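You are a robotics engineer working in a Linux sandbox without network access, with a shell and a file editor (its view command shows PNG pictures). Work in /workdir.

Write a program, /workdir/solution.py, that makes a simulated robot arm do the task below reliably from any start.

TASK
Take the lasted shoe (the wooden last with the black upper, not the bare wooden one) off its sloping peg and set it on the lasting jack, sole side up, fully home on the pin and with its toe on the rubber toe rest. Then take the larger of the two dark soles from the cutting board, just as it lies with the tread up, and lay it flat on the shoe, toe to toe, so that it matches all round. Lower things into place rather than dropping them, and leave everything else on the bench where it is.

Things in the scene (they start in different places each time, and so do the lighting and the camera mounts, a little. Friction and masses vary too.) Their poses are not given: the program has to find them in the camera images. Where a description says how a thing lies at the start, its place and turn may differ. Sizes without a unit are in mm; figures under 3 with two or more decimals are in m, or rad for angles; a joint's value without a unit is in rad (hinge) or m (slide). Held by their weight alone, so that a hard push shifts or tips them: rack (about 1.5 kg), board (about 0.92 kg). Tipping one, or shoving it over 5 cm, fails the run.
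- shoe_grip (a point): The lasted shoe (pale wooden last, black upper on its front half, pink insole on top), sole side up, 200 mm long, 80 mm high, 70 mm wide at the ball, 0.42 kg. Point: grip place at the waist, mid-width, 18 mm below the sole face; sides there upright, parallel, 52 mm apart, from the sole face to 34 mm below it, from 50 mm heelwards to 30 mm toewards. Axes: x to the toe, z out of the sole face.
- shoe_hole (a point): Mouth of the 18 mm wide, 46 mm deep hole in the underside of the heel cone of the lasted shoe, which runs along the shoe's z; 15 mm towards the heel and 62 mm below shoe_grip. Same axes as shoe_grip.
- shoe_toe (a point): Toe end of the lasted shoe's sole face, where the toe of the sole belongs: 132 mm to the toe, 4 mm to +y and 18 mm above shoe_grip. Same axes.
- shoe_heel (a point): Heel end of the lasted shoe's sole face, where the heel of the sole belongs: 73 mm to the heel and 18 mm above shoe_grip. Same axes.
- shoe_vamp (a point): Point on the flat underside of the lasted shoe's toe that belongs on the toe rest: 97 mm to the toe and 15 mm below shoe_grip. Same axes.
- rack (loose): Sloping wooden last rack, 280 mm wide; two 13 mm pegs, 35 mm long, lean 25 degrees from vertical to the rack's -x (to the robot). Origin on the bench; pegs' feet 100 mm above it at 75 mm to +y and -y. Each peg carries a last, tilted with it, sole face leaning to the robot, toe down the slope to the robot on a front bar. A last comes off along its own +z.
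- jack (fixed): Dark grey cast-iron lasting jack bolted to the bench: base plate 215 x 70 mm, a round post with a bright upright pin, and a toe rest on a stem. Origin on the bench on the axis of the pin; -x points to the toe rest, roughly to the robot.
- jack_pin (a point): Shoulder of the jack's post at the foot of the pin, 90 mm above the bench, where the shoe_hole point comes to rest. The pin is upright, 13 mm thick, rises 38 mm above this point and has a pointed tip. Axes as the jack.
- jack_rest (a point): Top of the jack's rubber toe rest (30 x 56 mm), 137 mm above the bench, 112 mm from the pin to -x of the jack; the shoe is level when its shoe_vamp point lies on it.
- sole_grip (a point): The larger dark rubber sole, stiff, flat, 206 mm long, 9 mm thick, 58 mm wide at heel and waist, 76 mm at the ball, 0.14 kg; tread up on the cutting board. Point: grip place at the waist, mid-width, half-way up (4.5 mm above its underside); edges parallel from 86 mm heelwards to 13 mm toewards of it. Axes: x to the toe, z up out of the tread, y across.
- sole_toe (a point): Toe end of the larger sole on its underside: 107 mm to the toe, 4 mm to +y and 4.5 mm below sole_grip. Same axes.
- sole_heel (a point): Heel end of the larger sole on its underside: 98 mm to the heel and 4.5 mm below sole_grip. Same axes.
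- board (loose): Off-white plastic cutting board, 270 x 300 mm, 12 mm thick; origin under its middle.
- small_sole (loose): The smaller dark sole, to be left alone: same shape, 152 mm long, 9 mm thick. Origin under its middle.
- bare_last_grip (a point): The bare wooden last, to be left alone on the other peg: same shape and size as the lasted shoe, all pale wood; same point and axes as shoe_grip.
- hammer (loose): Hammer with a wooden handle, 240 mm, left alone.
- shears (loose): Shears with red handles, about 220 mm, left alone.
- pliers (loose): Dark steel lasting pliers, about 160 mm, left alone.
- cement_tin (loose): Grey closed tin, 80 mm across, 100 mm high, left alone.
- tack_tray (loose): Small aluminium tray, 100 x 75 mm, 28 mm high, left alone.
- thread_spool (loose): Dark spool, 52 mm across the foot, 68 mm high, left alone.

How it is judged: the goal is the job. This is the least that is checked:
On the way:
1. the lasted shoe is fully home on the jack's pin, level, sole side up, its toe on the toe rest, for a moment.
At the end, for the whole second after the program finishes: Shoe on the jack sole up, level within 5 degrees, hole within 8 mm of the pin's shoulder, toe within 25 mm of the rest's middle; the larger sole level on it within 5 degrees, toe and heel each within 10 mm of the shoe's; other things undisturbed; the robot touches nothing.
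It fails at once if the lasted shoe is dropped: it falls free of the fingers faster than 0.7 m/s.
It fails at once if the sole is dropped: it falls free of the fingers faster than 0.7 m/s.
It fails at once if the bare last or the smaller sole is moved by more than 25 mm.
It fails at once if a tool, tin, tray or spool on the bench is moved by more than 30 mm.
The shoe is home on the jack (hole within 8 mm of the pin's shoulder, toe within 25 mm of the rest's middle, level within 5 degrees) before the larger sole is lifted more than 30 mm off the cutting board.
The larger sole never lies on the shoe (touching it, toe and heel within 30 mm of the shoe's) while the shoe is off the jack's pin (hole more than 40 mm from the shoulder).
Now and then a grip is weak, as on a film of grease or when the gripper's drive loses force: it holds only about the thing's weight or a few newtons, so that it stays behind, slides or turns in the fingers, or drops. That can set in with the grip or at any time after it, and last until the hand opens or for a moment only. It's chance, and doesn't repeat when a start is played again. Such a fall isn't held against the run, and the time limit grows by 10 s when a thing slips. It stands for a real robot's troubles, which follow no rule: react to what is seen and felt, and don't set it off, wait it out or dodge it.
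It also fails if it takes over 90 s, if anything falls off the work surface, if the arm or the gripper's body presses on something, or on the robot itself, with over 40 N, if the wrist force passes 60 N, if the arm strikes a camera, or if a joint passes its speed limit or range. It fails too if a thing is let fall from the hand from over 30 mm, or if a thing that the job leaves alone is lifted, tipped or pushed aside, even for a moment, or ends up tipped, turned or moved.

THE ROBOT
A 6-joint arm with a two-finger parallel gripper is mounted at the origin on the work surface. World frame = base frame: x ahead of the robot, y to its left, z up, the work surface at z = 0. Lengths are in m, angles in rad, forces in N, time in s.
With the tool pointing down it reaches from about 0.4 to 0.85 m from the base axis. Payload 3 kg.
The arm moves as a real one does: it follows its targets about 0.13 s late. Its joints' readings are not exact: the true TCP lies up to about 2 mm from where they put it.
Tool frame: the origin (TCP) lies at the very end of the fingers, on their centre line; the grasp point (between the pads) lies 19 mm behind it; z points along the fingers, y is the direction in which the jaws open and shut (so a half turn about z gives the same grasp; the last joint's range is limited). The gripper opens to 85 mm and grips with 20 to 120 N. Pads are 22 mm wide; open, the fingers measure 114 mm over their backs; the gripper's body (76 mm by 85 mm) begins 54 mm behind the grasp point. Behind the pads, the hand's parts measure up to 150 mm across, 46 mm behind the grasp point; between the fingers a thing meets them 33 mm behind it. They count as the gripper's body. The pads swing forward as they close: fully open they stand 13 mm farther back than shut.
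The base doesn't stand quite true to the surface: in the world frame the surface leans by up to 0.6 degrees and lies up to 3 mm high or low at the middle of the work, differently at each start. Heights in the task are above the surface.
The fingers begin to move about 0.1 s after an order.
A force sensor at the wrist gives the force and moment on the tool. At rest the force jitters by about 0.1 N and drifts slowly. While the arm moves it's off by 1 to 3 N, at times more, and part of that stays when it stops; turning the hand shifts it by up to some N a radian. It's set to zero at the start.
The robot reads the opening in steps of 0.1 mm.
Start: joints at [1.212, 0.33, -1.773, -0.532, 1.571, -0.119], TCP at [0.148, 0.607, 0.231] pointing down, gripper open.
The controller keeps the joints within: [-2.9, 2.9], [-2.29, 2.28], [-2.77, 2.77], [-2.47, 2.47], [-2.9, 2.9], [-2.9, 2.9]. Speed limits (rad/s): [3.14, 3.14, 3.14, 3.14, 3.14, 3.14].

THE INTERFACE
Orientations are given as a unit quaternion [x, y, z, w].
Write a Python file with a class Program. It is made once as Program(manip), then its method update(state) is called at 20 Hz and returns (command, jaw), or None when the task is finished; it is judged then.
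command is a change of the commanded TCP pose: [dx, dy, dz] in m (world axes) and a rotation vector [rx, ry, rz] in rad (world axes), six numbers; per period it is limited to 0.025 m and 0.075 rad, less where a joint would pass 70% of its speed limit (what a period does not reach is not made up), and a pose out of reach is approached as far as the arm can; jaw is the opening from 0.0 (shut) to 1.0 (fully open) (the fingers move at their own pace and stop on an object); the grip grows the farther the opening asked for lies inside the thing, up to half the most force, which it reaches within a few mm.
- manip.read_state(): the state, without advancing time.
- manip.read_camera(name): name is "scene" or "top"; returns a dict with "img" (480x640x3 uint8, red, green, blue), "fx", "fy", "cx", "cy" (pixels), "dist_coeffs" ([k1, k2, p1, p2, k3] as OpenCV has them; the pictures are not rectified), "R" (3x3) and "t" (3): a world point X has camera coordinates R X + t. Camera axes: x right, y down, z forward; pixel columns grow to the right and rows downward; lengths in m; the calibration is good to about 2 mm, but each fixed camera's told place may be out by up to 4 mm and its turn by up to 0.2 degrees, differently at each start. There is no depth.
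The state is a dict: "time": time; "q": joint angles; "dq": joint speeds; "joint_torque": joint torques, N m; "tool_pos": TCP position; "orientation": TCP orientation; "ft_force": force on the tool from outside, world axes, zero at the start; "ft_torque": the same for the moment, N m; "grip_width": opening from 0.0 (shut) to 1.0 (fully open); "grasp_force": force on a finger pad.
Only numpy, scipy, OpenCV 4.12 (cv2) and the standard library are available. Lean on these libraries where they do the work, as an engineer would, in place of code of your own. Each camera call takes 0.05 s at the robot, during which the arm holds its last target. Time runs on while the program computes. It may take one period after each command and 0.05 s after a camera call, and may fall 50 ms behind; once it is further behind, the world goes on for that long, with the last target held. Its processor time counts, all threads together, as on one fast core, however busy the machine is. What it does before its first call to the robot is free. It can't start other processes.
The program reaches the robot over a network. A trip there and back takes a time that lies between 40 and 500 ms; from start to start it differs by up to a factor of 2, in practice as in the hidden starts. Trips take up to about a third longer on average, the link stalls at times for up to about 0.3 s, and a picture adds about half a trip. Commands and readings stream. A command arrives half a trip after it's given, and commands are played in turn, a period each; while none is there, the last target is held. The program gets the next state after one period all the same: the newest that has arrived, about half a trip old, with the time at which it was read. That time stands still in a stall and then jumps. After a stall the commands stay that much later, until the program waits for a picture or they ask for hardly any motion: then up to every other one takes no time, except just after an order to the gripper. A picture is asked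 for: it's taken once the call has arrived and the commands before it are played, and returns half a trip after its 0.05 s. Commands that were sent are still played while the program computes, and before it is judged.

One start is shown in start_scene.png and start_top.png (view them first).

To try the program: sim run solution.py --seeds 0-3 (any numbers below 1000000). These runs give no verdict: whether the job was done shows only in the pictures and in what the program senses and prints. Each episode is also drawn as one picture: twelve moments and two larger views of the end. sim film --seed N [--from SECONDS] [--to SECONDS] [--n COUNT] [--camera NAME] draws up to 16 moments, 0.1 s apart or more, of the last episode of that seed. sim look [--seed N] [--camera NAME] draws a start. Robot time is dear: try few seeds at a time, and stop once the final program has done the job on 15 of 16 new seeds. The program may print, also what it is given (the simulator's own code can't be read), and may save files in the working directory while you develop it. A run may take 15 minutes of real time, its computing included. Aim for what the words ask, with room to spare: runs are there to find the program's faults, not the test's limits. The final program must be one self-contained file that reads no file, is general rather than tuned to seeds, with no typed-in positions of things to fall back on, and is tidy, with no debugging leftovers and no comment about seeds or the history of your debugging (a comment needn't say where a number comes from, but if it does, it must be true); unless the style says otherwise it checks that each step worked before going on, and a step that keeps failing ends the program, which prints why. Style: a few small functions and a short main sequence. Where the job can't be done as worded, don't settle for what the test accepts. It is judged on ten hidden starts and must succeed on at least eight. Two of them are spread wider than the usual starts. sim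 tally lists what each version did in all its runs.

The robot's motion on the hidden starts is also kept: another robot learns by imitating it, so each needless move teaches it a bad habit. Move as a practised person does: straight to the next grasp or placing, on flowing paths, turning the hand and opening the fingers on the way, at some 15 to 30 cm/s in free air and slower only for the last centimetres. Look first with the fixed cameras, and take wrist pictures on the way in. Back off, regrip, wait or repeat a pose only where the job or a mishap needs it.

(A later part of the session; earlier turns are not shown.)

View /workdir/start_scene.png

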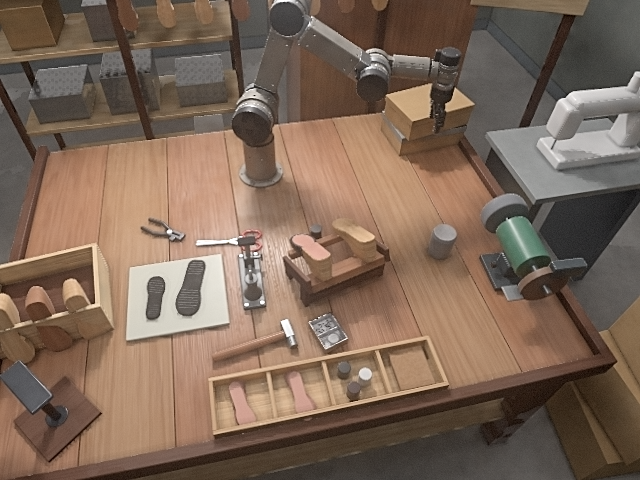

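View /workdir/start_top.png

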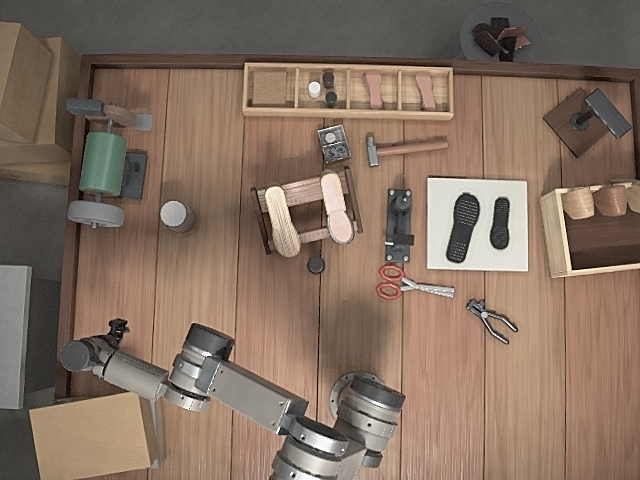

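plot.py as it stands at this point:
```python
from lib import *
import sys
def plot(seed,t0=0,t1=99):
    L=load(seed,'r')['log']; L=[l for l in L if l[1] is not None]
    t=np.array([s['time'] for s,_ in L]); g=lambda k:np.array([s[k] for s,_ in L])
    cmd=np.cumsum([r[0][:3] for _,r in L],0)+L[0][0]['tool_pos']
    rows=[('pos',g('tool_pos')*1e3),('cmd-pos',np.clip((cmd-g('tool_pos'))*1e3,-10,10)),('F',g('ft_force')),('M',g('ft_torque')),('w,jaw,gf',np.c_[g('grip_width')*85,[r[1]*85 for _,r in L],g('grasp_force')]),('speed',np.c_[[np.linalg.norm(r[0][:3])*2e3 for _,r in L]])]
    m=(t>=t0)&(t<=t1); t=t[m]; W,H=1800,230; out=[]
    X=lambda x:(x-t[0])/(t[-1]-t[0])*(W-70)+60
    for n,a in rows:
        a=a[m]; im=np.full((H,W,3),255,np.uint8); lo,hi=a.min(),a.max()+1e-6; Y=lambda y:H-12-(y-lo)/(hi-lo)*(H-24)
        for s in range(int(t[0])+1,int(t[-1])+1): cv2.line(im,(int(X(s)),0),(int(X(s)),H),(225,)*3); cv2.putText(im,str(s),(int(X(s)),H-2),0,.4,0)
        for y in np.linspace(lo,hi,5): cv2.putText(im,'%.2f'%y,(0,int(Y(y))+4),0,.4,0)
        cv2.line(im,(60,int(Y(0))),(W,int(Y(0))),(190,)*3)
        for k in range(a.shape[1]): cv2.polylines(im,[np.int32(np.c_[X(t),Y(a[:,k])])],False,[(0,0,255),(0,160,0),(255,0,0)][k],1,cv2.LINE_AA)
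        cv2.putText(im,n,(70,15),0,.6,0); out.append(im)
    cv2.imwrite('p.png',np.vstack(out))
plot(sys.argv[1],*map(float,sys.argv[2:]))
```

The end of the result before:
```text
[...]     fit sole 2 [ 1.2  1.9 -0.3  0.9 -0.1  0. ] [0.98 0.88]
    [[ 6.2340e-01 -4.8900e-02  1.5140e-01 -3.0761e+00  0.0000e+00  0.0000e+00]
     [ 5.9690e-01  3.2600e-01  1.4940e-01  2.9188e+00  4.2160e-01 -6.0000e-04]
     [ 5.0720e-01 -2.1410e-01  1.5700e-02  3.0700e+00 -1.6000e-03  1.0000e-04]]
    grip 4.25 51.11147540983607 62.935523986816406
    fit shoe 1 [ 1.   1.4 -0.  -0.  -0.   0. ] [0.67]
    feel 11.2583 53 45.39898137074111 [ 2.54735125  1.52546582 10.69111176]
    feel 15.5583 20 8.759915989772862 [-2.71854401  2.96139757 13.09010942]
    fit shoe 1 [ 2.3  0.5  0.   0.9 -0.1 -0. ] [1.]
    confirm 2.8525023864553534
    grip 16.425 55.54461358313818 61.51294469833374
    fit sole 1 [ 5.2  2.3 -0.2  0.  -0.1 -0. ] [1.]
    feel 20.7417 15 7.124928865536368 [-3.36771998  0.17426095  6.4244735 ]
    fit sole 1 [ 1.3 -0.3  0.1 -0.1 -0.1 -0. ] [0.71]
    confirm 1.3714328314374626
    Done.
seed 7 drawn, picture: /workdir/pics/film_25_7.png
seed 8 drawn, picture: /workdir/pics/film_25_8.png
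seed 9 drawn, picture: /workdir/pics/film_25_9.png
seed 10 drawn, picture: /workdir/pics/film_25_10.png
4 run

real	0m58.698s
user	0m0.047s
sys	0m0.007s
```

View /workdir/pics/film_25_7.png

```bash
cd /workdir; python3 plot.py 7; sim tally; sim film --seed 7 --from 26.5 --to 31 --n 12
```

View /workdir/p.png

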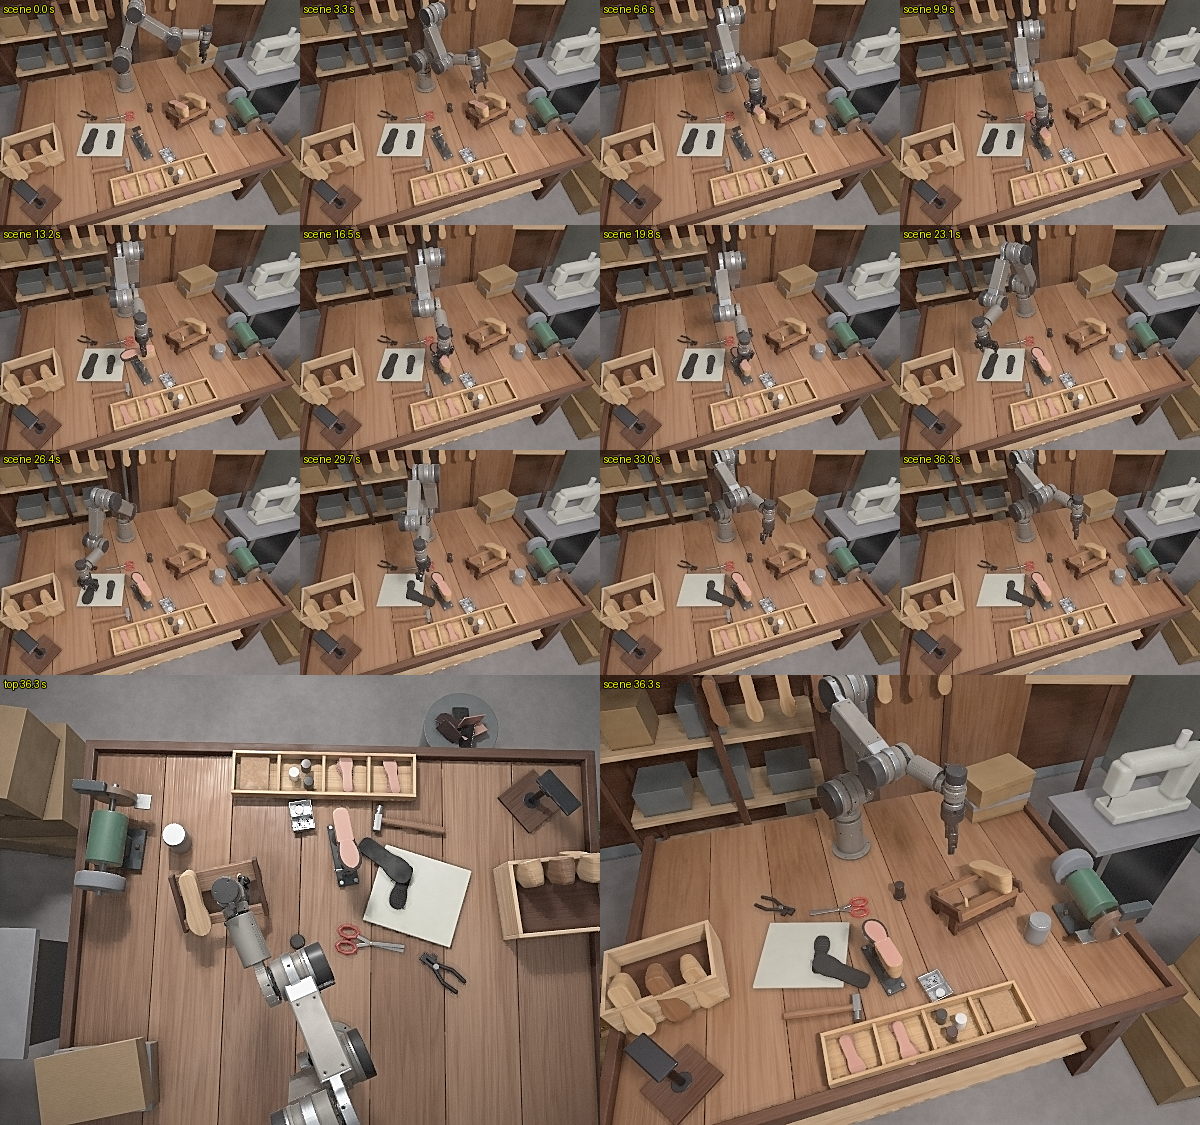

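```text
version 1, probe.py: 20 runs, on seeds 0-19; peak wrist force 0 N, highest fall 0 mm, largest shift of a thing to be left alone 0 mm
version 2, dev.py: 1 runs, on seeds 0; peak wrist force 52 N, highest fall 0 mm, largest shift of a thing to be left alone 7 mm
version 3, dev.py: 4 runs, on seeds 7-10; peak wrist force 36 N, highest fall 136 mm, largest shift of a thing to be left alone 12 mm
The program as it stands hasn't run.
picture: /workdir/pics/part_0_7.png
```

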